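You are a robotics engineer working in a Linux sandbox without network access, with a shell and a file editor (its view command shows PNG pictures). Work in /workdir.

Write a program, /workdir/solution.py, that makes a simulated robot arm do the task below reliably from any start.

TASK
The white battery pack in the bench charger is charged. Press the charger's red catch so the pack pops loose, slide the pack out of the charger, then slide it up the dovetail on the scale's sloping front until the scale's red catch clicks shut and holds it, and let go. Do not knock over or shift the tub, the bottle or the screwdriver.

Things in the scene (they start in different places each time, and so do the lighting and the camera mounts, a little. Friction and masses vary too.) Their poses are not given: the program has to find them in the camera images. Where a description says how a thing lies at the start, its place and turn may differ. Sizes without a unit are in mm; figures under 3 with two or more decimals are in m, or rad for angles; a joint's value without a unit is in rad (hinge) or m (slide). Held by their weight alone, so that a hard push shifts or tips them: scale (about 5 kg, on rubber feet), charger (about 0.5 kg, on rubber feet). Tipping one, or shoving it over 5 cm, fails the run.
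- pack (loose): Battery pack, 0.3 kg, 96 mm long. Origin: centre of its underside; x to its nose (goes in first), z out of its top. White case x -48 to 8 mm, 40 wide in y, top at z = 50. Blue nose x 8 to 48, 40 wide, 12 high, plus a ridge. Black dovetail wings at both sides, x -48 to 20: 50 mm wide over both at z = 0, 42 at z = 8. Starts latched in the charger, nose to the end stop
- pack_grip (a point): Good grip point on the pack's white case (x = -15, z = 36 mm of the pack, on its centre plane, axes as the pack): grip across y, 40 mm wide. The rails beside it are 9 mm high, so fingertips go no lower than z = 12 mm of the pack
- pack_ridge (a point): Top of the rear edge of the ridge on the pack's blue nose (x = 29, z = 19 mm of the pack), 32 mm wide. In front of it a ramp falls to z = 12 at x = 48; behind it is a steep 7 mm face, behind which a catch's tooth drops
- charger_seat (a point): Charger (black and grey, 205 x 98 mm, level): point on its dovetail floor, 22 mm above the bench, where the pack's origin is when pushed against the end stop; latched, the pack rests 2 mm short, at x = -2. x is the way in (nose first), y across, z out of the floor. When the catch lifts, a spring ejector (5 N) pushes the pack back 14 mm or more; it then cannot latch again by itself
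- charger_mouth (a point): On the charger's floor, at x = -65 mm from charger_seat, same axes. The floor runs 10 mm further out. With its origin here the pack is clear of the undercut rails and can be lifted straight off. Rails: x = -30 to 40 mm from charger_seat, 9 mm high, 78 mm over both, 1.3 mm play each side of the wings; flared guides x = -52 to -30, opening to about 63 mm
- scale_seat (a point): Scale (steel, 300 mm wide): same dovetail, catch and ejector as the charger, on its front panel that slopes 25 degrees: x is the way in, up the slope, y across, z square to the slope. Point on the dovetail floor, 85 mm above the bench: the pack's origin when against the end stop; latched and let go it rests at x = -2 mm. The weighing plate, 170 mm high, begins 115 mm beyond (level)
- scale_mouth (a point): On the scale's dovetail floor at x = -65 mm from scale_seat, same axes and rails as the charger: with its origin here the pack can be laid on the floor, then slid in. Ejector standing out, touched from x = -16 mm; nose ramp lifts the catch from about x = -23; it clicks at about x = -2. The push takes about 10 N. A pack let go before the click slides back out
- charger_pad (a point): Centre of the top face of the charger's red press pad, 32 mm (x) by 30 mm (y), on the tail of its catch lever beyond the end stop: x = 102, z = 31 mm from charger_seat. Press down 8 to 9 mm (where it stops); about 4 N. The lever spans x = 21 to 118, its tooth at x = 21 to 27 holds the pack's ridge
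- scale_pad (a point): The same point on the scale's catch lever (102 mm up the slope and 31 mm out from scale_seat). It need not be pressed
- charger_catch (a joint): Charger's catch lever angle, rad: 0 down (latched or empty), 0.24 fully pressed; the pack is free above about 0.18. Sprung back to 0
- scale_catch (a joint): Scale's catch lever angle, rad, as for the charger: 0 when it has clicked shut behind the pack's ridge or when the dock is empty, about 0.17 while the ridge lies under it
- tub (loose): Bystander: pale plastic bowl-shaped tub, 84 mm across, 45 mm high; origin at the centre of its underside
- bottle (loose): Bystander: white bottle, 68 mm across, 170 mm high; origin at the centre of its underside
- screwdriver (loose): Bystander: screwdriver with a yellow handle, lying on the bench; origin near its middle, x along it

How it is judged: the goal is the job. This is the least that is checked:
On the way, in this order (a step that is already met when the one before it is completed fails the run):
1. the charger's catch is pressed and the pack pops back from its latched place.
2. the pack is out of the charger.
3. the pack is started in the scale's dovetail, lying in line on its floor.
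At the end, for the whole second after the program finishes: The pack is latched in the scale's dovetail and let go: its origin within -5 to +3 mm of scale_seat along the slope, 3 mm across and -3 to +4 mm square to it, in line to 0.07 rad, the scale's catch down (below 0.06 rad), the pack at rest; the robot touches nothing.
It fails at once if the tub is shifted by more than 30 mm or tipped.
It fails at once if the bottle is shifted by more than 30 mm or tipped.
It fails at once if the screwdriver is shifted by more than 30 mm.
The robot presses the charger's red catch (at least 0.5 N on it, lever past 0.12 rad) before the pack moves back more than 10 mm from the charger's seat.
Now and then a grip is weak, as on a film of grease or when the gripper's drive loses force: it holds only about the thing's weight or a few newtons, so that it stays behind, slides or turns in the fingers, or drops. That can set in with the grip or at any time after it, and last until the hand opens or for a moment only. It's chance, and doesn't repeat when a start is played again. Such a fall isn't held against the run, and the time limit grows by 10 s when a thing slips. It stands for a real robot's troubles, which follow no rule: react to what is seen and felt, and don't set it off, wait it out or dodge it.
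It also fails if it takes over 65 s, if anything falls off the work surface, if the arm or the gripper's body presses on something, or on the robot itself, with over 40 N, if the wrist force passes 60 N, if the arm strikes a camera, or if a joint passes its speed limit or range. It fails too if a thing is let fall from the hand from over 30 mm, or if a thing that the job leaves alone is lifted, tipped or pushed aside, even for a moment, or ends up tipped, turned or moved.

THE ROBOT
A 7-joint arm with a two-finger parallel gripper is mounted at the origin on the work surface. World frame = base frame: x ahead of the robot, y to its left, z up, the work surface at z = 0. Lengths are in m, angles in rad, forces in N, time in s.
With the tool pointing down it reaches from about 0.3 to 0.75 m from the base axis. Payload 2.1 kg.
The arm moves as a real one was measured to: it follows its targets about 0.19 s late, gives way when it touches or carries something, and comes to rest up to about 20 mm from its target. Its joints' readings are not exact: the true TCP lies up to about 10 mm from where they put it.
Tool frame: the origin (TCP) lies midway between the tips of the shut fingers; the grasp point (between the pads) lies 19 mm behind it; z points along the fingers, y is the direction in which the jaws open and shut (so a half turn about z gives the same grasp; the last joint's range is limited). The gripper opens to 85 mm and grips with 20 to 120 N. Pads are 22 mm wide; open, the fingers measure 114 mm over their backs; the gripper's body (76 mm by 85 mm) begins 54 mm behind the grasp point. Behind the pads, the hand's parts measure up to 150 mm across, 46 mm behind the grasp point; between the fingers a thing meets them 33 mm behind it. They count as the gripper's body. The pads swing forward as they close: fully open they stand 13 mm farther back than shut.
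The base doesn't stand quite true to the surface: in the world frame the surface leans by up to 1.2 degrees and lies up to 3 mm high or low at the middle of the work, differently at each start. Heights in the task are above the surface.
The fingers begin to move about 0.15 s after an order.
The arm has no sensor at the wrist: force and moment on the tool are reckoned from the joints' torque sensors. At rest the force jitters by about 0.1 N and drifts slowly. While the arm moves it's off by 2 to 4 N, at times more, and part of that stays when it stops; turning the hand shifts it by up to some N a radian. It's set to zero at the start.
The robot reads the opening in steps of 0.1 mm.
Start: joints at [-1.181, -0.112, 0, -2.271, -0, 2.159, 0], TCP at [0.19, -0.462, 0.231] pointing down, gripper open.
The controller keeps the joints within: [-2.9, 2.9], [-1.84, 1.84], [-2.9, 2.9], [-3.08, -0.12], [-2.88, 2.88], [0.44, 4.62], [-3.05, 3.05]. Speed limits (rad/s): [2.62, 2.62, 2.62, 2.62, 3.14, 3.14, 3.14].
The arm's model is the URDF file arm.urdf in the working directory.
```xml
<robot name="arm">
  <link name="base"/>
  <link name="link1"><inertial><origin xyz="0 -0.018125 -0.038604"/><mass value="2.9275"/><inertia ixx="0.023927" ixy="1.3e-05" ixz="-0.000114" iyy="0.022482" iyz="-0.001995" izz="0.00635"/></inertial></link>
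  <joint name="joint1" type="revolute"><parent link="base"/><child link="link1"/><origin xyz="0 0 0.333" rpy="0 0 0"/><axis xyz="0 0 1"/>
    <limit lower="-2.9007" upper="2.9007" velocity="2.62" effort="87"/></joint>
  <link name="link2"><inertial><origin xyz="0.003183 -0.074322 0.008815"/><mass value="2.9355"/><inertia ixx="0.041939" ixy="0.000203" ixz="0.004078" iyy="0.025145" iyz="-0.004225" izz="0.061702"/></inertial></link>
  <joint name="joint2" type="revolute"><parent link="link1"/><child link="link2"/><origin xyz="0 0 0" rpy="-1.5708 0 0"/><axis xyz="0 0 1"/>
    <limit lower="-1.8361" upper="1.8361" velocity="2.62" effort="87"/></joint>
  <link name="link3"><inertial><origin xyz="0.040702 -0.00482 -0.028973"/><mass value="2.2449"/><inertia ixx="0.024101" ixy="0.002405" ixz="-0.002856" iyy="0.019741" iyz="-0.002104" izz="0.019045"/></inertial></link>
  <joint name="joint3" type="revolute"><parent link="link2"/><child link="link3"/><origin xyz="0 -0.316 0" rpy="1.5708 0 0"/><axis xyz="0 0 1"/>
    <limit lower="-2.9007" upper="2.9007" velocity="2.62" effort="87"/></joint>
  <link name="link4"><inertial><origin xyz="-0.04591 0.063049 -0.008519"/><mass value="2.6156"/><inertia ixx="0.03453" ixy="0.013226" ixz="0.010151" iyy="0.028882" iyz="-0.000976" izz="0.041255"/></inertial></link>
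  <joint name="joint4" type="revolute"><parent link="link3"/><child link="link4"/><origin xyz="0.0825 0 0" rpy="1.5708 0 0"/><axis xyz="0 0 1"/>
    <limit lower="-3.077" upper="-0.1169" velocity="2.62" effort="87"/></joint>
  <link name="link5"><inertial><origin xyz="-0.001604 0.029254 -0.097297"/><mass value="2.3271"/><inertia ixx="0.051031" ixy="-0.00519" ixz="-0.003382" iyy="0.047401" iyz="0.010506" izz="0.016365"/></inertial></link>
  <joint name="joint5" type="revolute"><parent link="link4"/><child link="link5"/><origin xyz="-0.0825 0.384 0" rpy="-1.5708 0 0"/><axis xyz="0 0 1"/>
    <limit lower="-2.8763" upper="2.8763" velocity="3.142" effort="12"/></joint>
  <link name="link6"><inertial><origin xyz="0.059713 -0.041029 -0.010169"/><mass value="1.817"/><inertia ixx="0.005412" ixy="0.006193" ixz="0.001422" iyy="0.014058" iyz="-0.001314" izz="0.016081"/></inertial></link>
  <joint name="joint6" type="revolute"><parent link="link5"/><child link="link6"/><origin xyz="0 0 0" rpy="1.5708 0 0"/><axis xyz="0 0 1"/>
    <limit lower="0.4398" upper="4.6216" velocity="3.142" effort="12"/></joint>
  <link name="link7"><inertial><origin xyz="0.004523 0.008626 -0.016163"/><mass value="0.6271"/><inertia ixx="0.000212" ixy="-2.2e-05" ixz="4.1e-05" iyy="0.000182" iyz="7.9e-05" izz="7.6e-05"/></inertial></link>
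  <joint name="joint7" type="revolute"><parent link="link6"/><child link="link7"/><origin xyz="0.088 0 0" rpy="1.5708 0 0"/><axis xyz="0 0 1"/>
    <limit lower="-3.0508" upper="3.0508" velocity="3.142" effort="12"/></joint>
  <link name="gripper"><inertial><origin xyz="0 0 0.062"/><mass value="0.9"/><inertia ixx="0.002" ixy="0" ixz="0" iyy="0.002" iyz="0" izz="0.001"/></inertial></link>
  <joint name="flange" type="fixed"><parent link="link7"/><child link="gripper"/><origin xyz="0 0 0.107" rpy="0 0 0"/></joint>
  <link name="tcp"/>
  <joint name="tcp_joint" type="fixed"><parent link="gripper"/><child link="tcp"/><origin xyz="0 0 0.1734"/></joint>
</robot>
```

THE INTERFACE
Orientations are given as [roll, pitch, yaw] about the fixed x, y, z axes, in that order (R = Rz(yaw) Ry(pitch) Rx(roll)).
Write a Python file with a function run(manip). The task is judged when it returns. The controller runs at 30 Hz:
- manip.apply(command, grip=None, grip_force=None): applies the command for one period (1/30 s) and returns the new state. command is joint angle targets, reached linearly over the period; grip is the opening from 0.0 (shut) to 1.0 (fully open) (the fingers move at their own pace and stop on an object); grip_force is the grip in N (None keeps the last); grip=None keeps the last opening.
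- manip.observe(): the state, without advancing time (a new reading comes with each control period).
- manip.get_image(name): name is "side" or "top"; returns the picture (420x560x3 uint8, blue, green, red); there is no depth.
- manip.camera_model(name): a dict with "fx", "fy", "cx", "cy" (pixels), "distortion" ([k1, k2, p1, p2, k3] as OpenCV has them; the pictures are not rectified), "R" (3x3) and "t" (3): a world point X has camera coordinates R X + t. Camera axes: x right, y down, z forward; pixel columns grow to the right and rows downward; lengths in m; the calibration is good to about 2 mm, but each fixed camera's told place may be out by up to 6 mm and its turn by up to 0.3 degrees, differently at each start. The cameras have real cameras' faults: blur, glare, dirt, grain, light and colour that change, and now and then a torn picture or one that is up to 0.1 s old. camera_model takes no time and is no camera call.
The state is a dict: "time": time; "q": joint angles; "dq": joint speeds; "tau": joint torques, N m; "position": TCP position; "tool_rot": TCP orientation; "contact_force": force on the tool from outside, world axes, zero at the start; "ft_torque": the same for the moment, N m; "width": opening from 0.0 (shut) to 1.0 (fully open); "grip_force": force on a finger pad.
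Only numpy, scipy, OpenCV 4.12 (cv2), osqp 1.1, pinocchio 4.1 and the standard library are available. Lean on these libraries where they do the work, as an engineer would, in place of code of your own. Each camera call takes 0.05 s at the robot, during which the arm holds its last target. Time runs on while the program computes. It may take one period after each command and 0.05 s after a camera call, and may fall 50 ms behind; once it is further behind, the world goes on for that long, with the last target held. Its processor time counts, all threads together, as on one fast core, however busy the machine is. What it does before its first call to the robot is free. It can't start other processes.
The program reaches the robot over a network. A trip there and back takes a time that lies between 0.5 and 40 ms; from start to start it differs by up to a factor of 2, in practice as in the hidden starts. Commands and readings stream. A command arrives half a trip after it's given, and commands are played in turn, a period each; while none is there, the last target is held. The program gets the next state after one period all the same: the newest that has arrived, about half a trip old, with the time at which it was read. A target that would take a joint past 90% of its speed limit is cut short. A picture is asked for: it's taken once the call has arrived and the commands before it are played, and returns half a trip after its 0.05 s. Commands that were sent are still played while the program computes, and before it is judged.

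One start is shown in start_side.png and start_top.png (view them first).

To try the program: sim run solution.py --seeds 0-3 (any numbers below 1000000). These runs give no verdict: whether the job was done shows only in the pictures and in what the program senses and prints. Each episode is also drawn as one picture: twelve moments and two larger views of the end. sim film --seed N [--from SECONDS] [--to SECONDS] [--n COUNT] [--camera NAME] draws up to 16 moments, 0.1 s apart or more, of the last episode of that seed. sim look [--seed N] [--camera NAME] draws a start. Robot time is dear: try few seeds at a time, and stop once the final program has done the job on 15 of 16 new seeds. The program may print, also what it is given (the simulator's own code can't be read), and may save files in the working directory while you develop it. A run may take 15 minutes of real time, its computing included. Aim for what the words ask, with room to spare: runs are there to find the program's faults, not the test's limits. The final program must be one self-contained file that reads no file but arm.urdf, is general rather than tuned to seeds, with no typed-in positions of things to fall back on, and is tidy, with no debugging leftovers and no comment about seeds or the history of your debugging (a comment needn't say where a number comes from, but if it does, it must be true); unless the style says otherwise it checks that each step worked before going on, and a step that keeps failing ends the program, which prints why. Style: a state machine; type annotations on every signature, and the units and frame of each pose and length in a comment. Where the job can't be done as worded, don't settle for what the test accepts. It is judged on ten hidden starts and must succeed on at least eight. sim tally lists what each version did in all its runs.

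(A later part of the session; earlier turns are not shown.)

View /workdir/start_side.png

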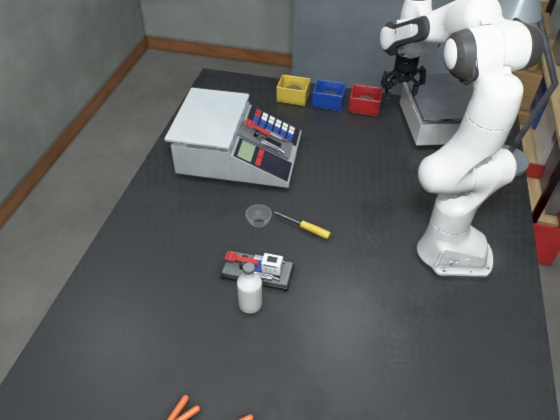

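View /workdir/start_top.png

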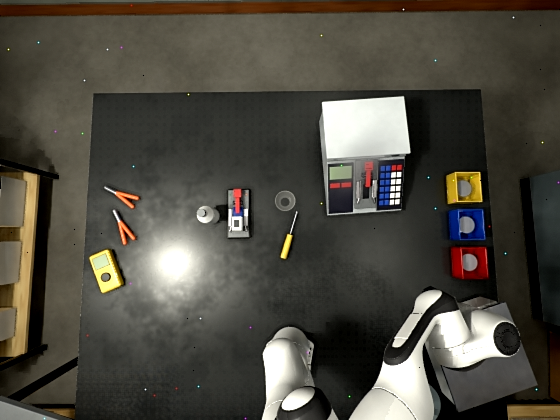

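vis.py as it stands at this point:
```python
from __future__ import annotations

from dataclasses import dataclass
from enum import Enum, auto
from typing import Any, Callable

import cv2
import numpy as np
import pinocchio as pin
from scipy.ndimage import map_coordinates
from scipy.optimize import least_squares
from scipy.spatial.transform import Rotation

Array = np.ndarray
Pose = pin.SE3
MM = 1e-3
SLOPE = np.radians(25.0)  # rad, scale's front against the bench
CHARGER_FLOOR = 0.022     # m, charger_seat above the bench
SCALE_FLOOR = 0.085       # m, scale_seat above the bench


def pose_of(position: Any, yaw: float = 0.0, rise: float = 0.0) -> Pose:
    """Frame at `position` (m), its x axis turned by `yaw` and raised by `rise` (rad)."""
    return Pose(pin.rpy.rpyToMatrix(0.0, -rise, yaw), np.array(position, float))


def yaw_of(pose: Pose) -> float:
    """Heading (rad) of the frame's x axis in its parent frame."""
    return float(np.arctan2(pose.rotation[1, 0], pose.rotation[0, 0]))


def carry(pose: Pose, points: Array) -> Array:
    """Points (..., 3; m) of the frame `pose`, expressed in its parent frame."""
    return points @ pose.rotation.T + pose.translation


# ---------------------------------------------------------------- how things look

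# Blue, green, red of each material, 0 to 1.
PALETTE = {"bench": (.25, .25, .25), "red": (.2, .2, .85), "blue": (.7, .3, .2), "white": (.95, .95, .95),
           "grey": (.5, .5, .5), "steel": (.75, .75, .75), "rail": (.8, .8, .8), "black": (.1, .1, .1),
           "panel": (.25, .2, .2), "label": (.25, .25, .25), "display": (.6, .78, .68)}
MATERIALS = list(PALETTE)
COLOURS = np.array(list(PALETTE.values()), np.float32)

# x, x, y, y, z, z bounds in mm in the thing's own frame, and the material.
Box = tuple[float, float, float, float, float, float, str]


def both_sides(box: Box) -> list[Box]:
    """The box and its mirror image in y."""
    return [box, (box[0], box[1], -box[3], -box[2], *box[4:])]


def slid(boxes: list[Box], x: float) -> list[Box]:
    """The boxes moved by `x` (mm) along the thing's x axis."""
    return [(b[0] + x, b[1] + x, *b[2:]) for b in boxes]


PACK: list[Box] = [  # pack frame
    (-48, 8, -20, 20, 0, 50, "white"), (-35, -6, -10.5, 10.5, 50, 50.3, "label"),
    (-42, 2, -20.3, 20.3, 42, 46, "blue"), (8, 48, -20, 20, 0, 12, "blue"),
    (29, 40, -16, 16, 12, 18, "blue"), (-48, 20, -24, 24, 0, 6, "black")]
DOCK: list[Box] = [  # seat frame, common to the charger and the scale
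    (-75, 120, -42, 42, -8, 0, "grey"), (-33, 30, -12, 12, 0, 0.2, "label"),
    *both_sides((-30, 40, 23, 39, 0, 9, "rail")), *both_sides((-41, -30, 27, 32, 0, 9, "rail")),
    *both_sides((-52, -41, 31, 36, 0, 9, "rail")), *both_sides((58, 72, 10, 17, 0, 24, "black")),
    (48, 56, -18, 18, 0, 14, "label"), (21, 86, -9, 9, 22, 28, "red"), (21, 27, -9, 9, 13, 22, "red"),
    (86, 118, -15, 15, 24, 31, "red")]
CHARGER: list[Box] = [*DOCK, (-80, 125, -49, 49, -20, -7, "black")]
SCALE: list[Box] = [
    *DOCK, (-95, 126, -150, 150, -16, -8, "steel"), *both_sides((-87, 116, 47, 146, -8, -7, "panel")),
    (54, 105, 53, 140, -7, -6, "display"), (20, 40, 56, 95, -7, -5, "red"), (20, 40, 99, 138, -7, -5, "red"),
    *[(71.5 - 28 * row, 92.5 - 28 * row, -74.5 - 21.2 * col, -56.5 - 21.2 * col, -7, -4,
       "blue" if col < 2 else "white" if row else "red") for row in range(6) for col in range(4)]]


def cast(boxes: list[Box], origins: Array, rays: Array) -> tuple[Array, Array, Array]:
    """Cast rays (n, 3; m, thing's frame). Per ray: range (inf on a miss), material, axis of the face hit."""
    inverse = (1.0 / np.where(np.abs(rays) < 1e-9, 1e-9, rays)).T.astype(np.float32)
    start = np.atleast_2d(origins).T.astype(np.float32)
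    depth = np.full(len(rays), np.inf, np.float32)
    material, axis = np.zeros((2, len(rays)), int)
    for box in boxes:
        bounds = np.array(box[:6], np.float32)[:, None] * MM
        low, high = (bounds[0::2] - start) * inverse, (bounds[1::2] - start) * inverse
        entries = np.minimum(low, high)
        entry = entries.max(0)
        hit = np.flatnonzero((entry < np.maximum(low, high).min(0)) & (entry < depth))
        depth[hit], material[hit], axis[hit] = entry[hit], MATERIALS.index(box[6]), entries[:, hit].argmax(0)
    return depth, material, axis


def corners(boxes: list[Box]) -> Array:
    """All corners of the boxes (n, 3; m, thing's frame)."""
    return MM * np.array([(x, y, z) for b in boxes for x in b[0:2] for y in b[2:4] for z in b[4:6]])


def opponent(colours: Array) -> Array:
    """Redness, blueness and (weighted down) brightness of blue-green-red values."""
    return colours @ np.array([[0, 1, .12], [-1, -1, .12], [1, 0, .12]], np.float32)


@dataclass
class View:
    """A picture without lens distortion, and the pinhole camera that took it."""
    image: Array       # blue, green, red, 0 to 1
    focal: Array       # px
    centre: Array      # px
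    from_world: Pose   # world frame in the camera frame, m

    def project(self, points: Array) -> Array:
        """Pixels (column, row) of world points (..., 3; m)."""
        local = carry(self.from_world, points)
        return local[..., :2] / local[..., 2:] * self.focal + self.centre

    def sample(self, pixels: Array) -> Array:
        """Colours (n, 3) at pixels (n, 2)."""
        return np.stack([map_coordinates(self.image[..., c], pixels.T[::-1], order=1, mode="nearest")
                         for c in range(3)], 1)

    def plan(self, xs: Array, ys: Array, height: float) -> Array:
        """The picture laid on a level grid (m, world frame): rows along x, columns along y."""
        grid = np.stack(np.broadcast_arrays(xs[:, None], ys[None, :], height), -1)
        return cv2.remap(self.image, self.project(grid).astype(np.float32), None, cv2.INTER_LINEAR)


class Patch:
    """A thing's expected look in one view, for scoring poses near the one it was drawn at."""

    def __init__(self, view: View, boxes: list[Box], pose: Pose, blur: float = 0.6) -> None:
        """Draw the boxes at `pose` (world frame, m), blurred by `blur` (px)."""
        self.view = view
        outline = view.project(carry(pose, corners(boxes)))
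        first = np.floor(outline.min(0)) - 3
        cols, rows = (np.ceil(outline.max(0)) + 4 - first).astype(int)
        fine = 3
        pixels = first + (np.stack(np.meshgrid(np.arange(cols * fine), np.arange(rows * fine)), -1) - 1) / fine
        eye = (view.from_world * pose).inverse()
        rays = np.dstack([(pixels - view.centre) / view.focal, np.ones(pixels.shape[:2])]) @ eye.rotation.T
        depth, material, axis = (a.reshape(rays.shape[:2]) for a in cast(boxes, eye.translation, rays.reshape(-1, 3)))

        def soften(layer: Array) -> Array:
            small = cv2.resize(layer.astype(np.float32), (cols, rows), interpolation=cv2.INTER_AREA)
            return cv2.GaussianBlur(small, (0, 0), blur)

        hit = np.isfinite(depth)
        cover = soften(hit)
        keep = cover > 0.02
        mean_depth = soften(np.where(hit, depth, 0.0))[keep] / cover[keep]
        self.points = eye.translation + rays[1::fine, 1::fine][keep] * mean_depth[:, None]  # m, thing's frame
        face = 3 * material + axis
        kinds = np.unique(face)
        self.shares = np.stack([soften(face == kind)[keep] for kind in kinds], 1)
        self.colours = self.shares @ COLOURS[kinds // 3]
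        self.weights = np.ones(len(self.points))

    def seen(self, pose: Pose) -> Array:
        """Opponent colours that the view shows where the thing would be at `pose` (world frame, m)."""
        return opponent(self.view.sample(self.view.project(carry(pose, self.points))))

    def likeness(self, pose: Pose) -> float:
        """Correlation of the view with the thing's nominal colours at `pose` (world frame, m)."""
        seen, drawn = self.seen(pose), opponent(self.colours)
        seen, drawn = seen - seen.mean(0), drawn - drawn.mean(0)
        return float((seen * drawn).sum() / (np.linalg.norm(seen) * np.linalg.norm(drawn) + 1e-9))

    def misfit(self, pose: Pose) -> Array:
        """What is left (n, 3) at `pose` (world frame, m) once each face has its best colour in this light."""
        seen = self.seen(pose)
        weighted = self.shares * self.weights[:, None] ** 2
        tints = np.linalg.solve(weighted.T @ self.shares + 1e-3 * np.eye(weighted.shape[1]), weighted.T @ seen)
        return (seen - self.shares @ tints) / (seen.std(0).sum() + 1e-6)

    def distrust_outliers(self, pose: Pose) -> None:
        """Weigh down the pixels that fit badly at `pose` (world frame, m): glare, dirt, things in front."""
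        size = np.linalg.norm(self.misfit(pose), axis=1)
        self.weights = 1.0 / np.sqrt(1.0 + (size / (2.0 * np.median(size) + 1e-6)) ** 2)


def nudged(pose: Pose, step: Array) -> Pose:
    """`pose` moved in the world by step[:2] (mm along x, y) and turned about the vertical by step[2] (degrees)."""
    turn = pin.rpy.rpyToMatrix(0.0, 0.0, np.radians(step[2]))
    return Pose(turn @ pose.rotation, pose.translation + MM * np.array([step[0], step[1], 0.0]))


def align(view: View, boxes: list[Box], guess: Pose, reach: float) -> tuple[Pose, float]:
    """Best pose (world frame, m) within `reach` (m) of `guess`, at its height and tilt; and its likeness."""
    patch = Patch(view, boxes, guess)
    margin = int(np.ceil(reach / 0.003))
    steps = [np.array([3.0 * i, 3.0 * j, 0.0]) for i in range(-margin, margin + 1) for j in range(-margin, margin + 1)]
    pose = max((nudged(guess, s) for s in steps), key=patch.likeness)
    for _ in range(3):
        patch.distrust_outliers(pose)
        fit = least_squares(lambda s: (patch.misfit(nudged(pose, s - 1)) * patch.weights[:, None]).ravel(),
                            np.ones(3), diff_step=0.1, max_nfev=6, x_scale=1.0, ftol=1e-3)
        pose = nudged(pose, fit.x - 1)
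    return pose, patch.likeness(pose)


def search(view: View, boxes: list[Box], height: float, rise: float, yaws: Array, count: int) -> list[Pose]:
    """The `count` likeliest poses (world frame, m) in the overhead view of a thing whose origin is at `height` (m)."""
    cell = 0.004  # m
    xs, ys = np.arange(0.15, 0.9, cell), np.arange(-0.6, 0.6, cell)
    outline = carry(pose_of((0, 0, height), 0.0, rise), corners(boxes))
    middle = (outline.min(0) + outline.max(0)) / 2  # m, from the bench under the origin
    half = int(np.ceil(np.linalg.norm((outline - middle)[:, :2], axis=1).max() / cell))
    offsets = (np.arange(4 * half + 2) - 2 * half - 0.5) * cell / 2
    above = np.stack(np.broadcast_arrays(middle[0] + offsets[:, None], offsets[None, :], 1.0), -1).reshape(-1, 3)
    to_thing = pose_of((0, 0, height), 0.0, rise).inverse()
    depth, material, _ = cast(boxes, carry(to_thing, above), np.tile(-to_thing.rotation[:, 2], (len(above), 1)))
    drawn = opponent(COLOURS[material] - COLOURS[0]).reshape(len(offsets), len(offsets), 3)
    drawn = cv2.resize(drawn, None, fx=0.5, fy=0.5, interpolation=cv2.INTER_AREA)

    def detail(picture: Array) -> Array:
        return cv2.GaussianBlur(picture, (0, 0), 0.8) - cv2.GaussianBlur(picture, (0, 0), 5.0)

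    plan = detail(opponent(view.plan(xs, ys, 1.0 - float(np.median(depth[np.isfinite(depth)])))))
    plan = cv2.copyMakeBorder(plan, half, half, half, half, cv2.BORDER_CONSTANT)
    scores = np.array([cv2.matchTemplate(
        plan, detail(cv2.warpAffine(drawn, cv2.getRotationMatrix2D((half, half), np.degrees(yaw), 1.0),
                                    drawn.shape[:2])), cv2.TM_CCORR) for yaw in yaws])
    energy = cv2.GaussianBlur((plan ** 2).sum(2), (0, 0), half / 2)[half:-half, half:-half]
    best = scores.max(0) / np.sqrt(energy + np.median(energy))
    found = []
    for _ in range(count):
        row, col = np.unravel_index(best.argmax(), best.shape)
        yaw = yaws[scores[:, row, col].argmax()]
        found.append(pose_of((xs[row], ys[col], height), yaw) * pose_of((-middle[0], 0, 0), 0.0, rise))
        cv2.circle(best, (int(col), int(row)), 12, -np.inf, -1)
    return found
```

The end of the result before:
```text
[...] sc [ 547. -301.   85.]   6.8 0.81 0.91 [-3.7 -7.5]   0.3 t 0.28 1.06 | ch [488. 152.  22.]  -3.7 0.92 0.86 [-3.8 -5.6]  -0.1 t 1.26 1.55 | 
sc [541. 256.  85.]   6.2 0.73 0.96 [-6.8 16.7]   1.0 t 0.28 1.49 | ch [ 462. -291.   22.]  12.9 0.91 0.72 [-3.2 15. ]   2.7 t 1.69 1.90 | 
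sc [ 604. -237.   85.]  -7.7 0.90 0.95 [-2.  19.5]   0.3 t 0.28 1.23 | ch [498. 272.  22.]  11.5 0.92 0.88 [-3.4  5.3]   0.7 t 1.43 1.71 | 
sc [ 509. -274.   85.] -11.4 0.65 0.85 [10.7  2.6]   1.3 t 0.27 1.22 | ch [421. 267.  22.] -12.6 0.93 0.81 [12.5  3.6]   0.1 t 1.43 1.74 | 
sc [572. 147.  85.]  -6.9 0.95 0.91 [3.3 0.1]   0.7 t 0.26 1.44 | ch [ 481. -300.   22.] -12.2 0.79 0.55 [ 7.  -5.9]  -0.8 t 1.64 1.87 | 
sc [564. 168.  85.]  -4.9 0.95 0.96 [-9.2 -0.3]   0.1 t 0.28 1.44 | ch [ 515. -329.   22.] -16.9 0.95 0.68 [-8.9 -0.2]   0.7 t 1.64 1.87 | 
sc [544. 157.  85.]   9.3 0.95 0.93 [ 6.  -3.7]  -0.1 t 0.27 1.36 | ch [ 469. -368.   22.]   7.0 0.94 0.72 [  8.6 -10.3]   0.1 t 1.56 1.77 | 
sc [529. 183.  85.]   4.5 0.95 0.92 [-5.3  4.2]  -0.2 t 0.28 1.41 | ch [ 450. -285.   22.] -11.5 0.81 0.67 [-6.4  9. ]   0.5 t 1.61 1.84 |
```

```bash
cd /workdir; cat > ident.py <<'E'
import numpy as np, pickle, pinocchio as pin
M=pin.buildModelFromUrdf('arm.urdf'); Dt=M.createData(); F=M.getFrameId('tcp')
def ik(T,q):
    for _ in range(30):
        J=pin.computeFrameJacobian(M,Dt,q,F,pin.LOCAL_WORLD_ALIGNED); pin.framesForwardKinematics(M,Dt,q); C=Dt.oMf[F]
        e=np.r_[T.translation-C.translation,pin.log3(T.rotation@C.rotation.T)]
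        if np.abs(e).max()<1e-6: break
        q=q+np.linalg.pinv(J)@e
    return q
def run(manip):
    L=[]; q=manip.observe()['q'].copy()
    def st(qc,g=None):
        s=manip.apply(qc,g); L.append(dict(s,cmd=qc.copy()))
    R=pin.rpy.rpyToMatrix(np.pi,0,0); p=np.array([.5,-.2,.3])
    q1=ik(pin.SE3(R,p),np.array([-.4,0,0,-2,0,2,-.4]))
    for i in range(75):
        u=(i+1)/75; st(q+(q1-q)*(10*u**3-15*u**4+6*u**5))
    q=q1
    for i in range(45): st(q,0.)
    for dith in(0,1):
      for ax in range(3):
        for sg in(1,-1):
            for i in range(45):
                p[ax]+=sg*.02/30; q=ik(pin.SE3(R,p),q); st(q+dith*.015*np.sin(2*np.pi*len(L)/4+np.arange(7)*0)*np.array([1,-1,1,1,1,-1,1]))
            for i in range(16): st(q+dith*.015*np.sin(2*np.pi*len(L)/4)*np.array([1,-1,1,1,1,-1,1]))
    for i in range(30): st(q,.7)
    # single joint ramps
    for sg in(1,-1):
        for i in range(45):
            q=q+sg*.08/45*np.array([1,0,-1,0,1,0,1]); st(q)
        for i in range(15): st(q)
    pickle.dump(L,open('ident.pkl','wb'))
E
sim run ident.py --seeds 0
cat > plot.py <<'E'
import cv2,numpy as np
COL=[(0,0,220),(0,150,0),(220,0,0),(0,140,220),(200,0,200),(160,160,0),(0,0,0)]
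def plot(fn,t,panels,marks=(),W=1900,H=230):
    ims=[]
    for name,Y in panels:
        Y=np.array(Y,float).reshape(len(t),-1); im=np.full((H,W,3),255,np.uint8)
        lo,hi=np.nanmin(Y),np.nanmax(Y); d=(hi-lo)*.05+1e-9; lo-=d;hi+=d
        X=lambda x:60+(np.array(x)-t[0])/(t[-1]-t[0])*(W-70); Z=lambda y:H-1-(y-lo)/(hi-lo)*(H-1)
        s=10**np.floor(np.log10((hi-lo)/3)); s*=[1,2,5][int(np.searchsorted([2,5],(hi-lo)/3/s,'right'))]
        for y in np.arange(np.ceil(lo/s)*s,hi,s): cv2.line(im,(60,int(Z(y))),(W,int(Z(y))),(220,)*3); cv2.putText(im,'%.4g'%(round(y,6)),(2,int(Z(y))+4),0,.45,(0,0,0))
        for x in np.arange(np.ceil(t[0]),t[-1]): cv2.line(im,(int(X(x)),0),(int(X(x)),H),(230,)*3); cv2.putText(im,'%d'%x,(int(X(x)),H-4),0,.4,(0,0,0))
        for k,(x,n) in enumerate(marks):
            if t[0]<=x<=t[-1]: cv2.line(im,(int(X(x)),0),(int(X(x)),H),(130,)*3); cv2.putText(im,n,(int(X(x))+2,28+12*(k%2)),0,.4,(60,60,60))
        for j in range(Y.shape[1]): cv2.polylines(im,[np.stack([X(t),Z(Y[:,j])],1).astype(np.int32)],False,COL[j],1,cv2.LINE_AA)
        cv2.putText(im,name,(70,14),0,.5,(0,0,0)); im[-1]=0; ims.append(im)
    cv2.imwrite(fn,np.vstack(ims))
E
cat > a5.py <<'E'
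from ident import *; from plot import plot
L=pickle.load(open('ident.pkl','rb')); g=lambda k:np.array([l[k] for l in L])
def fk(q): pin.framesForwardKinematics(M,Dt,q); return Dt.oMf[F].copy()
t=g('time'); pc=np.array([fk(q).translation for q in g('cmd')]); p=g('position'); s=slice(70,None)
print(np.abs(p-np.array([fk(q).translation for q in g('q')])).max(), np.diff(t)[:20])
plot('z1.png',t[s],[('pos',1e3*np.c_[p,pc][s]-[500,-200,300]*2),('err',1e3*(pc-p)[s]),('qerr 1-4',(g('cmd')-g('q'))[s,:4]),('qerr 5-7',(g('cmd')-g('q'))[s,4:]),('F',g('contact_force')[s]),('M',g('ft_torque')[s]),('w',g('width')[s])])
E
python3 a5.py
```

View /workdir/z1.png

```text
seed 0: ran (34.71 s)
  peaks (forces smoothed over 0.04 s; joint_speed as a share of its limit): {'wrist_N': 2.06, 'joint_speed': 0.23}
seed 0 drawn, picture: /workdir/pics/film_17_0.png
1 run
3.8260099449738405e-06 [0.0333 0.0334 0.0333 0.0333 0.0334 0.0333 0.0333 0.0334 0.0333 0.0333
 0.0334 0.0333 0.0333 0.0334 0.0333 0.0333 0.0334 0.0333 0.0333 0.0334]
```

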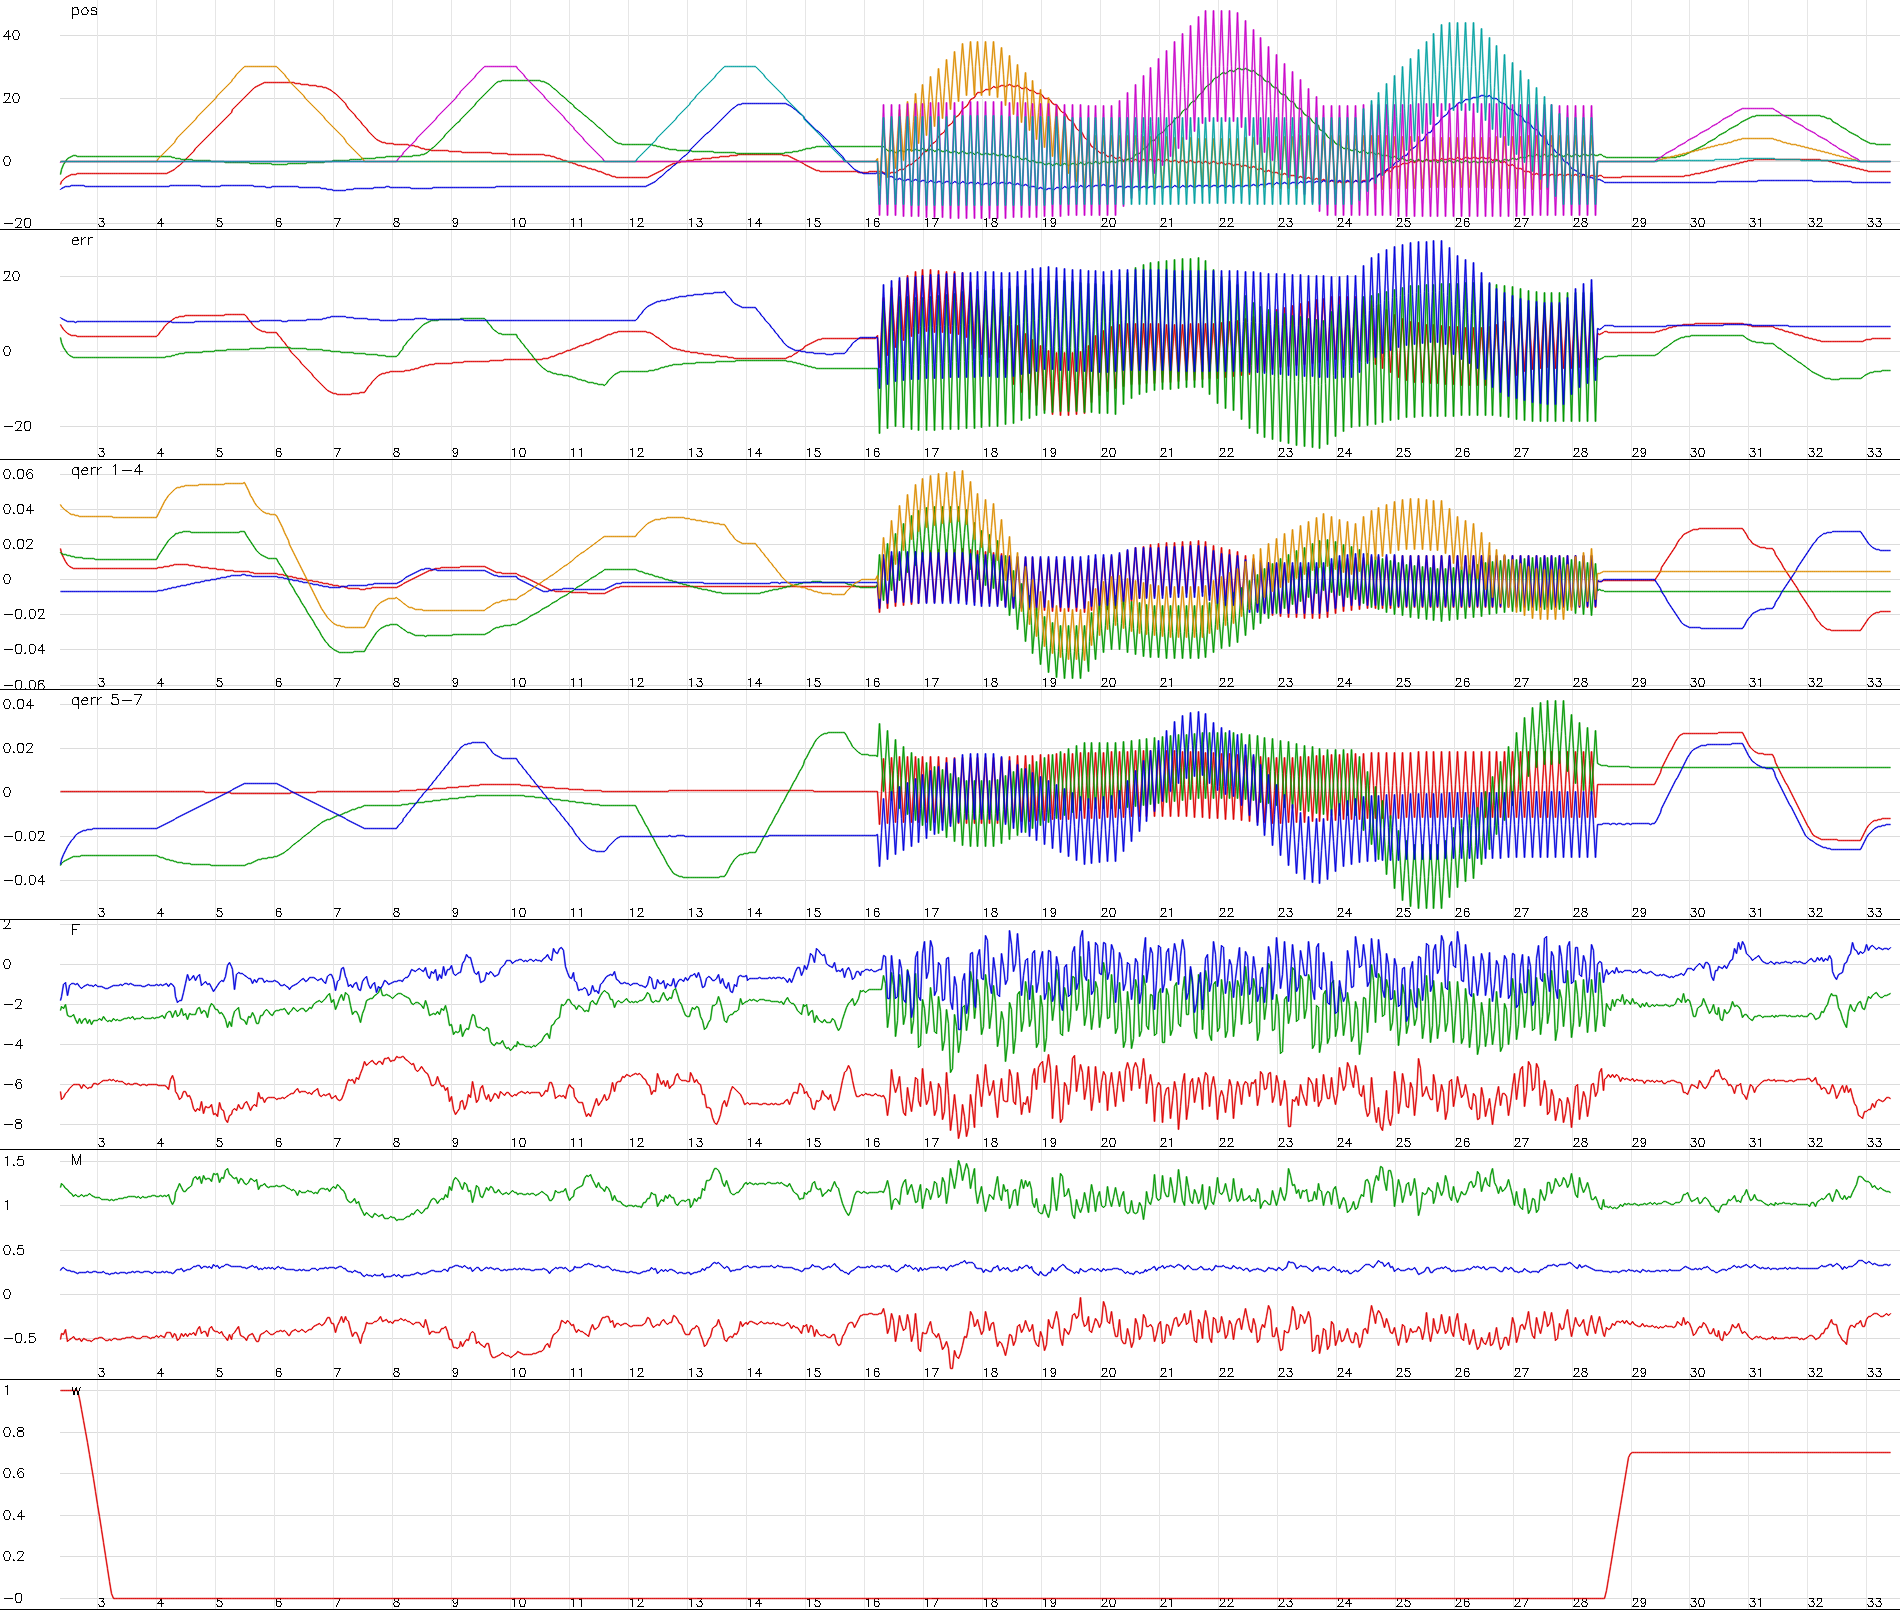

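```bash
cd /workdir; cat > arm.py <<'E'


# ---------------------------------------------------------------- the arm

DT = 1.0 / 30.0       # s, control period
FULL_OPENING = 0.085  # m
Push = tuple[float | None, float | None, float | None]


class Arm:
    """Cartesian servo around the soft joint controller. Poses are of the TCP as the joints read it (world frame, m)."""

    LEAD = 0.17          # s, makes up for the arm's lag
    GAIN = 1.2           # of the pose error, added to the target
    RESET = 7.0          # 1/s, integral gain: takes out sag and joint friction
    YIELD = 0.005        # m/s per N, on axes that follow force
    FORCE_LIMIT = 35.0   # N

    def __init__(self, manip: Any) -> None:
        self.manip = manip
        self.model = pin.buildModelFromUrdf("arm.urdf")
        self.data = self.model.createData()
        self.tcp = self.model.getFrameId("tcp")
        self.state = manip.observe()
        self.target = np.array(self.state["q"])       # rad
        self.goal = self.pose
        self.trail = deque([self.goal] * 2, 2)        # the goals that the newest reading can have answered
        self.trim = np.zeros(6)                       # m and rad, world axes
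        self.bias = np.zeros(3)                       # N, world axes
        self.history: deque[dict] = deque([self.state], 8)
        self.opening = FULL_OPENING                   # m, ordered
        self.grip_force = 40.0                        # N, ordered
        self.watch: Callable[[], None] | None = None  # called every period

    @property
    def pose(self) -> Pose:
        """TCP, world frame, m."""
        return Pose(pin.rpy.rpyToMatrix(*self.state["tool_rot"]), np.array(self.state["position"]))

    @property
    def force(self) -> Array:
        """Force on the tool since the last tare, world axes, N."""
        return np.mean([s["contact_force"] for s in list(self.history)[-2:]], 0) - self.bias

    @property
    def velocity(self) -> Array:
        """Recent mean velocity of the TCP, world axes, m/s."""
        old = self.history[0]
        return (self.state["position"] - old["position"]) / max(self.state["time"] - old["time"], DT)

    @property
    def width(self) -> float:
        """Opening of the fingers, m."""
        return self.state["width"] * FULL_OPENING

    @property
    def time(self) -> float:
        """Time of the newest reading, s."""
        return self.state["time"]

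    def tare(self) -> None:
        """Take the present force as zero."""
        self.bias = np.mean([s["contact_force"] for s in list(self.history)[-4:]], 0)

    def _solve(self, pose: Pose) -> Array:
        """Joint angles (rad) for `pose` (world frame, m), near the last target, elbow kept upright."""
        q = self.target.copy()
        posture = np.zeros(7)
        posture[2] = -0.05 * q[2]
        for _ in range(3):
            jacobian = pin.computeFrameJacobian(self.model, self.data, q, self.tcp, pin.LOCAL_WORLD_ALIGNED)
            error = difference(pose, pin.updateFramePlacement(self.model, self.data, self.tcp))
            q += posture + jacobian.T @ np.linalg.solve(jacobian @ jacobian.T + 1e-4 * np.eye(6),
                                                        error - jacobian @ posture)
        step = q - self.target
        step /= max(1.0, np.abs(step / (0.7 * DT * self.model.velocityLimit)).max())
        return np.clip(self.target + step, self.model.lowerPositionLimit + 0.05, self.model.upperPositionLimit - 0.05)

    def step(self, goal: Pose, soft: Array | None = None, creep: Array | None = None) -> None:
        """One period towards `goal` (world frame, m).

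        Along the directions that the projector `soft` keeps, the goal follows the arm instead, and the
        target moves at `creep` (m/s, world axes).
        """
        twist = difference(goal, self.goal) / DT
        error = difference(self.trail[0], self.pose)
        if soft is not None:
            shift = soft @ (self.pose.translation - goal.translation)
            goal = Pose(goal.rotation, goal.translation + shift)
            self.trim[:3] += creep * DT - shift
            error[:3] -= soft @ error[:3]
        self.goal = goal
        self.trail.append(goal)
        self.trim += self.RESET * DT * error
        self.trim = np.clip(self.trim, -TRIM_LIMIT, TRIM_LIMIT)
        self.target = self._solve(displaced(goal, self.LEAD * twist + self.GAIN * error + self.trim))
        self.state = self.manip.apply(self.target, self.opening / FULL_OPENING, self.grip_force)
        self.history.append(self.state)
        if self.watch:
            self.watch()

    def hold(self, seconds: float) -> None:
        """Stay at the goal."""
        for _ in range(round(seconds / DT)):
            self.step(self.goal)

    def settle(self, tolerance: float = 0.001, seconds: float = 0.8) -> None:
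        """Stay until the TCP rests within `tolerance` (m) of the goal, for `seconds` at most."""
        for _ in range(round(seconds / DT)):
            self.step(self.goal)
            error = difference(self.goal, self.pose)
            if (np.linalg.norm(error[:3]) < tolerance and np.linalg.norm(error[3:]) < 8 * tolerance
                    and np.linalg.norm(self.velocity) < 8 * tolerance):
                return

    def move(self, *poses: Pose, speed: float = 0.3, overlap: float = 0.3) -> None:
        """Go through `poses` (world frame, m) at a mean `speed` (m/s), rounding the corners for `overlap` (s)."""
        start = self.goal
        legs = [difference(b, a) for a, b in zip((start, *poses), poses)]
        spans = np.array([max(np.linalg.norm(leg[:3]) / speed, np.sqrt(np.linalg.norm(leg[:3]) * 1.5 / speed),
                              np.linalg.norm(leg[3:]) / 0.7, overlap + 0.1) for leg in legs])
        begins = np.r_[0.0, np.cumsum(spans - overlap)[:-1]]
        for tick in range(1, int((begins[-1] + spans[-1]) / DT) + 2):
            goal = start
            for leg, u in zip(legs, np.clip((tick * DT - begins) / spans, 0.0, 1.0)):
                goal = displaced(goal, leg * u ** 3 * (10 - 15 * u + 6 * u * u))
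            self.step(goal)

    def comply(self, axes: Array, push: Push, until: Callable[[], bool], seconds: float,
               velocity: Any = (0.0, 0.0, 0.0), speed: float = 0.03) -> bool:
        """Follow force on some of the `axes` (columns, world frame) until `until` holds; False on running out of time.

        `push` is the force (N) to exert along each axis, sought at up to `speed` (m/s); where it is None the
        axis moves at `velocity` (m/s).
        """
        chosen = np.array([p is not None for p in push])
        wanted = np.array([p or 0.0 for p in push])
        soft = axes[:, chosen] @ axes[:, chosen].T
        for tick in range(round(seconds / DT)):
            excess = axes.T @ self.force + wanted
            excess -= np.where(wanted == 0.0, np.clip(excess, -1.0, 1.0), 0.0)
            creep = axes @ (np.clip(self.YIELD * excess, -speed, speed) * chosen)
            advance = axes @ np.array(velocity) * DT * min(1.0, (tick + 1) / 6)
            self.step(Pose(self.goal.rotation, self.goal.translation + advance), soft, creep)
            if until():
                return True
        return False


TRIM_LIMIT = np.array([0.06, 0.06, 0.06, 0.15, 0.15, 0.15])  # m and rad


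def difference(a: Pose, b: Pose) -> Array:
    """From `b` to `a`: translation (m) and rotation vector (rad), in the axes of their parent frame."""
    return np.r_[a.translation - b.translation, pin.log3(a.rotation @ b.rotation.T)]


def displaced(pose: Pose, change: Array) -> Pose:
    """`pose` after `change`, a translation (m) and rotation vector (rad) in the axes of its parent frame."""
    return Pose(pin.exp3(change[3:]) @ pose.rotation, pose.translation + change[:3])
E
cat > draft.py <<'E'

DOWN=Pose(pin.rpy.rpyToMatrix(np.pi,0,0),np.zeros(3))
def at(f,x,y,z): return f*pose_of(np.array([x,y,z])*MM)*DOWN
def high(p,z): return Pose(p.rotation,np.r_[p.translation[:2],z])
def look(manip,n,k):
    m=manip.camera_model(n)
    return View(np.median([manip.get_image(n) for _ in range(k)],0).astype(np.float32)/255,np.array([m['fx'],m['fy']]),np.array([m['cx'],m['cy']]),Pose(m['R'],m['t']))
def run(manip):
    cv2.setNumThreads(1)
    a=Arm(manip); mark=manip.mark
    V={n:look(manip,n,3) for n in('top','side')}; r={}
    for nm,b,h,rise in(('sc',SCALE,SCALE_FLOOR,SLOPE),('ch',CHARGER+slid(PACK,-2),CHARGER_FLOOR,0)):
        c=search(V['top'],b,h,rise,np.radians(np.arange(-42,43,6)),3)
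        if nm=='ch': c=[p for p in c if np.linalg.norm((p.translation-r['sc'].translation)[:2])>.2]
        p,l=align(V['top'],b,c[0],.009); q,m=align(V['side'],b,p,.021)
        r[nm]=Pose(p.rotation,p.translation+(q.translation-p.translation)*[.5,.2,0])
    C,S=r['ch'],r['sc']; manip.keep(C=C.homogeneous,S=S.homogeneous)
    a.opening=0.; mark('go')
    p=at(C,104,0,55); a.move(high(p,.24),p,speed=.4); a.settle(); a.tare(); mark('press')
    a.comply(C.rotation,(None,None,-12),lambda:a.force[2]>10 and abs(a.velocity[2])<.004,4)
    loc=C.actInv(a.pose.translation)*1e3; print('pad',loc); dz=loc[2]-24.5
    C2=Pose(C.rotation,C.translation+[0,0,dz*MM]); mark('up')
    a.move(at(C2,104,0,80)); a.opening=.07; a.hold(.1); mark('look')
    v=look(manip,'side',3); look(manip,'top',1)
    q,m=align(V['side'],CHARGER+slid(PACK,-2),C,.021)
    P=Patch(v,PACK,q*pose_of((-.02,0,0))); xs=np.arange(-80,5,1.); sc=[P.likeness(q*pose_of((x*MM,0,0))) for x in xs]
    x=xs[np.argmax(sc)]; print('pack x',x,max(sc)); mark('over')
    a.move(at(C2,x-15,0,80),at(C2,x-15,0,18),speed=.25); a.settle(); a.tare(); mark('close')
    look(manip,'side',1); look(manip,'top',1)
    a.grip_force=80
    def closing():
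        a.opening=max(a.opening-.025*DT,0); return a.state['grip_force']>15
    a.comply(C.rotation,(None,0.,None),closing,3); a.opening=0
    a.comply(C.rotation,(None,0.,None),lambda:False,.4)
    g=C2.actInv(a.pose.translation)*1e3; print('grip',g,a.width); mark('slide')
    a.comply(C.rotation,(None,0.,-3),lambda:(C2.actInv(a.pose.translation)[0]*1e3-g[0]+x)<-63,4,velocity=(-.05,0,0))
    a.hold(.2); mark('lift'); look(manip,'side',1); look(manip,'top',1)
    p=a.goal; S2=Pose(S.rotation,S.translation+[0,g[1]*MM,dz*MM])
    h=at(S2,-80-15,0,18+30)
    a.move(high(p,p.translation[2]+.04),speed=.15); look(manip,'side',1); look(manip,'top',1)
    a.move(high(p,.24),high(h,.24),h,speed=.35); a.settle(); a.tare(); mark('hover')
    look(manip,'side',3); look(manip,'top',3); mark('lay')
    a.comply(S.rotation,(None,None,-6),lambda:a.force@S.rotation[:,2]>4 and abs(a.velocity@S.rotation[:,2])<.004,4)
    print('laid',S2.actInv(a.pose.translation)*1e3); look(manip,'side',3); look(manip,'top',3); mark('in')
    a.comply(S.rotation,(22,0.,-3),lambda:a.force@S.rotation[:,0]<-18 and abs(a.velocity@S.rotation[:,0])<.003,6,speed=.04)
    print('in',S2.actInv(a.pose.translation)*1e3); look(manip,'side',1); look(manip,'top',1); mark('tug')
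    a.comply(S.rotation,(-6,0.,0.),lambda:a.force@S.rotation[:,0]>4,2,speed=.05)
    print('tug',S2.actInv(a.pose.translation)*1e3)
    a.comply(S.rotation,(0.,0.,0.),lambda:False,.4)
    a.opening=.065; a.hold(.5); mark('away')
    a.move(a.goal*pose_of((0,0,-.1))); a.hold(.3); look(manip,'side',3); look(manip,'top',3)
E
cat > wrap.py <<'E'

_run=run
def run(manip):
    import pickle,os,time
    class W:
        def __init__(s): s.L=[];s.I=[];s.M=[];s.K={};s.last=manip.observe()
        def apply(s,c,g=None,f=None):
            s.last=manip.apply(c,g,f); s.L.append(dict(s.last,cmd=np.array(c),g=g)); return s.last
        def observe(s): return manip.observe()
        def get_image(s,n):
            im=manip.get_image(n); s.I.append((s.last['time'],n,im,s.last)); return im
        def camera_model(s,n): return manip.camera_model(n)
        def mark(s,n): s.M.append((s.last['time'],n))
        def keep(s,**k): s.K.update(k)
    w=W(); globals()['W_']=w
    if 'HOOK' in globals(): HOOK(w)
    try: _run(w)
    finally:
        cm={n:manip.camera_model(n) for n in('top','side')}
        fn='logs/%s_%d.pkl'%(time.strftime('%H%M%S'),abs(cm['top']['t'][0])*1e6%1000)
        pickle.dump(dict(L=w.L,I=w.I,M=w.M,K=w.K,cm=cm),open(fn,'wb')); print(fn)
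E
cat > pl.py <<'E'
import sys,pickle,numpy as np,cv2,pinocchio as pin
from plot import plot
d=pickle.load(open(sys.argv[1],'rb')); L=d['L']; g=lambda k:np.array([l[k] for l in L]); t=g('time')
a,b=float(sys.argv[3]),float(sys.argv[4]); s=(t>=a)&(t<=b)
T=d['K'][sys.argv[2]]; p=(g('position')-T[:3,3])@T[:3,:3]*1e3
r=np.array([pin.log3(T[:3,:3].T@pin.rpy.rpyToMatrix(*x)@np.diag([1,-1,-1.])) for x in g('tool_rot')])*57.3
F=g('contact_force')@T[:3,:3]
plot('z1.png',t[s],[('x',p[s,0].clip(-160,130)),('y',p[s,1].clip(-15,15)),('z',p[s,2].clip(0,90)),('rot',r[s].clip(-4,4)),('F',F[s]),('M',(g('ft_torque')@T[:3,:3])[s]),('w,gf',np.c_[g('width')*85,g('grip_force')][s])],d['M'],H=200)
E
mkdir -p logs; sed -i 's/^from dataclasses/from collections import deque\nfrom dataclasses/' vis.py; cat vis.py arm.py draft.py wrap.py > t.py; sim run t.py --seeds 0
```

```text
seed 0: stopped at 4.71 s: the force at the wrist passed 60 N (4.71 s, 1.68 s of it while the program computed)
  peaks (forces smoothed over 0.04 s; joint_speed as a share of its limit): {'wrist_N': 79.93, 'joint_speed': 0.74}
seed 0 drawn, picture: /workdir/pics/film_18_0.png
1 run
```

```bash
cd /workdir; ls logs; python3 -c "
import pickle,glob,numpy as np
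np.set_printoptions(precision=3,suppress=True,linewidth=200)
d=pickle.load(open(glob.glob('logs/*')[0],'rb'))
for l in d['L'][::2]: print(l['time'],l['position'],l['tool_rot'],l['cmd']-l['q'])"
```

View /workdir/pics/film_18_0.png

```text
Traceback (most recent call last):
  File "<string>", line 4, in <module>
    d=pickle.load(open(glob.glob('logs/*')[0],'rb'))
                       ~~~~~~~~~~~~~~~~~~~^^^
IndexError: list index out of range
```

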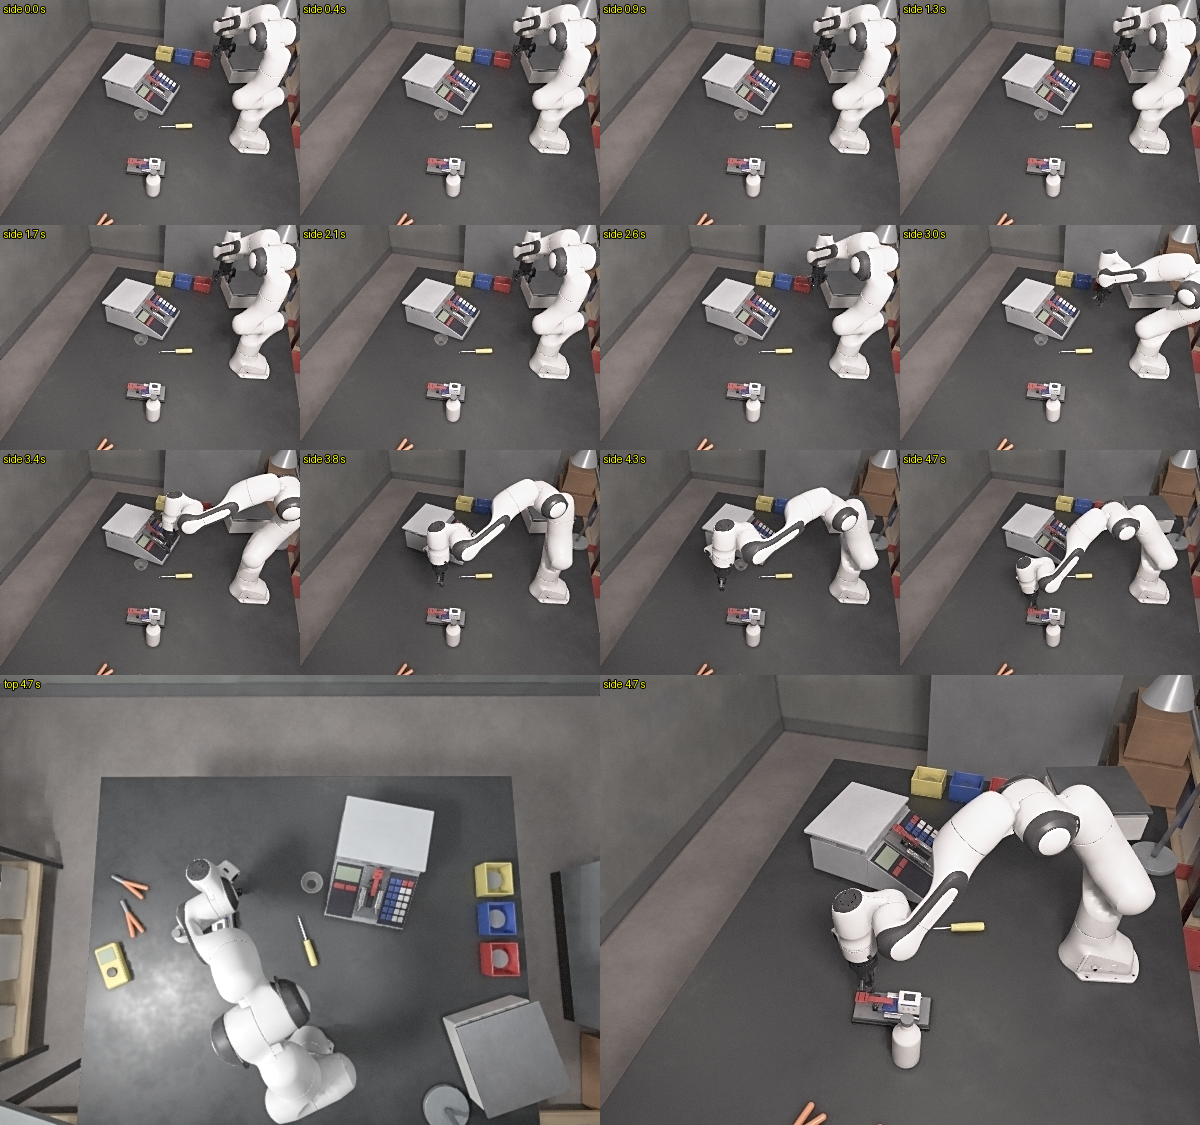

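```bash
cd /workdir; cat > simarm.py <<'E'
import numpy as np,pinocchio as pin,pickle
M=pin.buildModelFromUrdf('arm.urdf'); Dt=M.createData(); F=M.getFrameId('tcp'); FL=M.getFrameId('gripper')
P0=dict(Kq=np.array([40,30,50,25,35,25,10.]),Dq=np.array([4,6,5,5,3,2,1.]),Kx=np.array([400,15.]),Dx=np.array([37,2.]),f=np.array([.7,.9,.7,1,.5,.5,.3]),arm=np.array([.2,.1]),m=np.array([.4]),delay=np.array([.03]))
class Sim:
    def __init__(s,q,P): s.q=q.copy(); s.v=np.zeros(7); s.P=P; s.t=0; s.c=[q.copy()]*6; s.ext=None; s.fe=np.zeros(3)
    def tick(s,c):
        P=s.P; s.c=s.c[1:]+[c.copy()]; n=4; h=1/30/n
        J=pin.computeFrameJacobian(M,Dt,s.q,FL,pin.LOCAL_WORLD_ALIGNED); H=pin.crba(M,Dt,s.q); H=np.triu(H)+np.triu(H,1).T+np.diag(np.repeat(P['arm'],[4,3]))
        K=np.diag(P['Kq'])+J.T@(np.repeat(P['Kx'],3)[:,None]*J); D=np.diag(P['Dq'])+J.T@(np.repeat(P['Dx'],3)[:,None]*J)
        b=J[2]*-9.81*P['m'][0]-(pin.nonLinearEffects(M,Dt,s.q,s.v).copy()-pin.computeGeneralizedGravity(M,Dt,s.q))
        for i in range(n):
            u=4+(i+1)/n-P['delay'][0]*30; k=min(int(u),4); c=s.c[k]+(s.c[k+1]-s.c[k])*(u-k)
            r=H@s.v+h*(K@(c-s.q)+b); A=H+h*D+h*h*K; w=s.v
            for _ in range(4): w=np.linalg.solve(A+h*np.diag(P['f']/np.maximum(np.abs(w),.002 if _ else .02)),r)
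            s.v=w; s.q=s.q+h*w
        s.t+=1/30; return s.q
if __name__=='__main__':
    from scipy.optimize import least_squares
    L=pickle.load(open('ident.pkl','rb')); Q=np.array([l['q'] for l in L]); C=np.array([l['cmd'] for l in L])
    x0=np.log(np.concatenate(list(P0.values())))
    def un(x): return dict(zip(P0,np.split(np.exp(x),np.cumsum([len(v) for v in P0.values()])[:-1])))
    def res(x):
        s=Sim(Q[0],un(x)); return np.r_[(np.array([s.tick(c) for c in C])-Q).ravel(),(x-x0)*.02]
    print(res(x0).std()); r=least_squares(lambda y:res(y-10),x0+10,diff_step=2e-3,max_nfev=8); print(r.fun.std(),un(r.x-10)); pickle.dump(un(r.x-10),open('armP.pkl','wb'))
E
time OMP_NUM_THREADS=1 python3 simarm.py
```

```text
0.0053989413297040306
0.0017227275025761104 {'Kq': array([31.6252041 , 35.54630224, 38.43454646, 18.2951956 , 15.01641545,
       24.6461942 ,  3.79552624]), 'Dq': array([5.18642655, 6.02306983, 4.0738117 , 5.54965454, 2.52852102,
       1.90753068, 0.54898914]), 'Kx': array([380.44125946,  15.79448028]), 'Dx': array([46.94366403,  2.40517234]), 'f': array([0.67025948, 1.18369314, 0.64159649, 0.72595712, 0.63317931,
       0.7239912 , 0.3708361 ]), 'arm': array([0.32198543, 0.42910473]), 'm': array([0.38517101]), 'delay': array([0.04986224])}

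real	0m52.210s
user	0m52.065s
sys	0m0.096s
```

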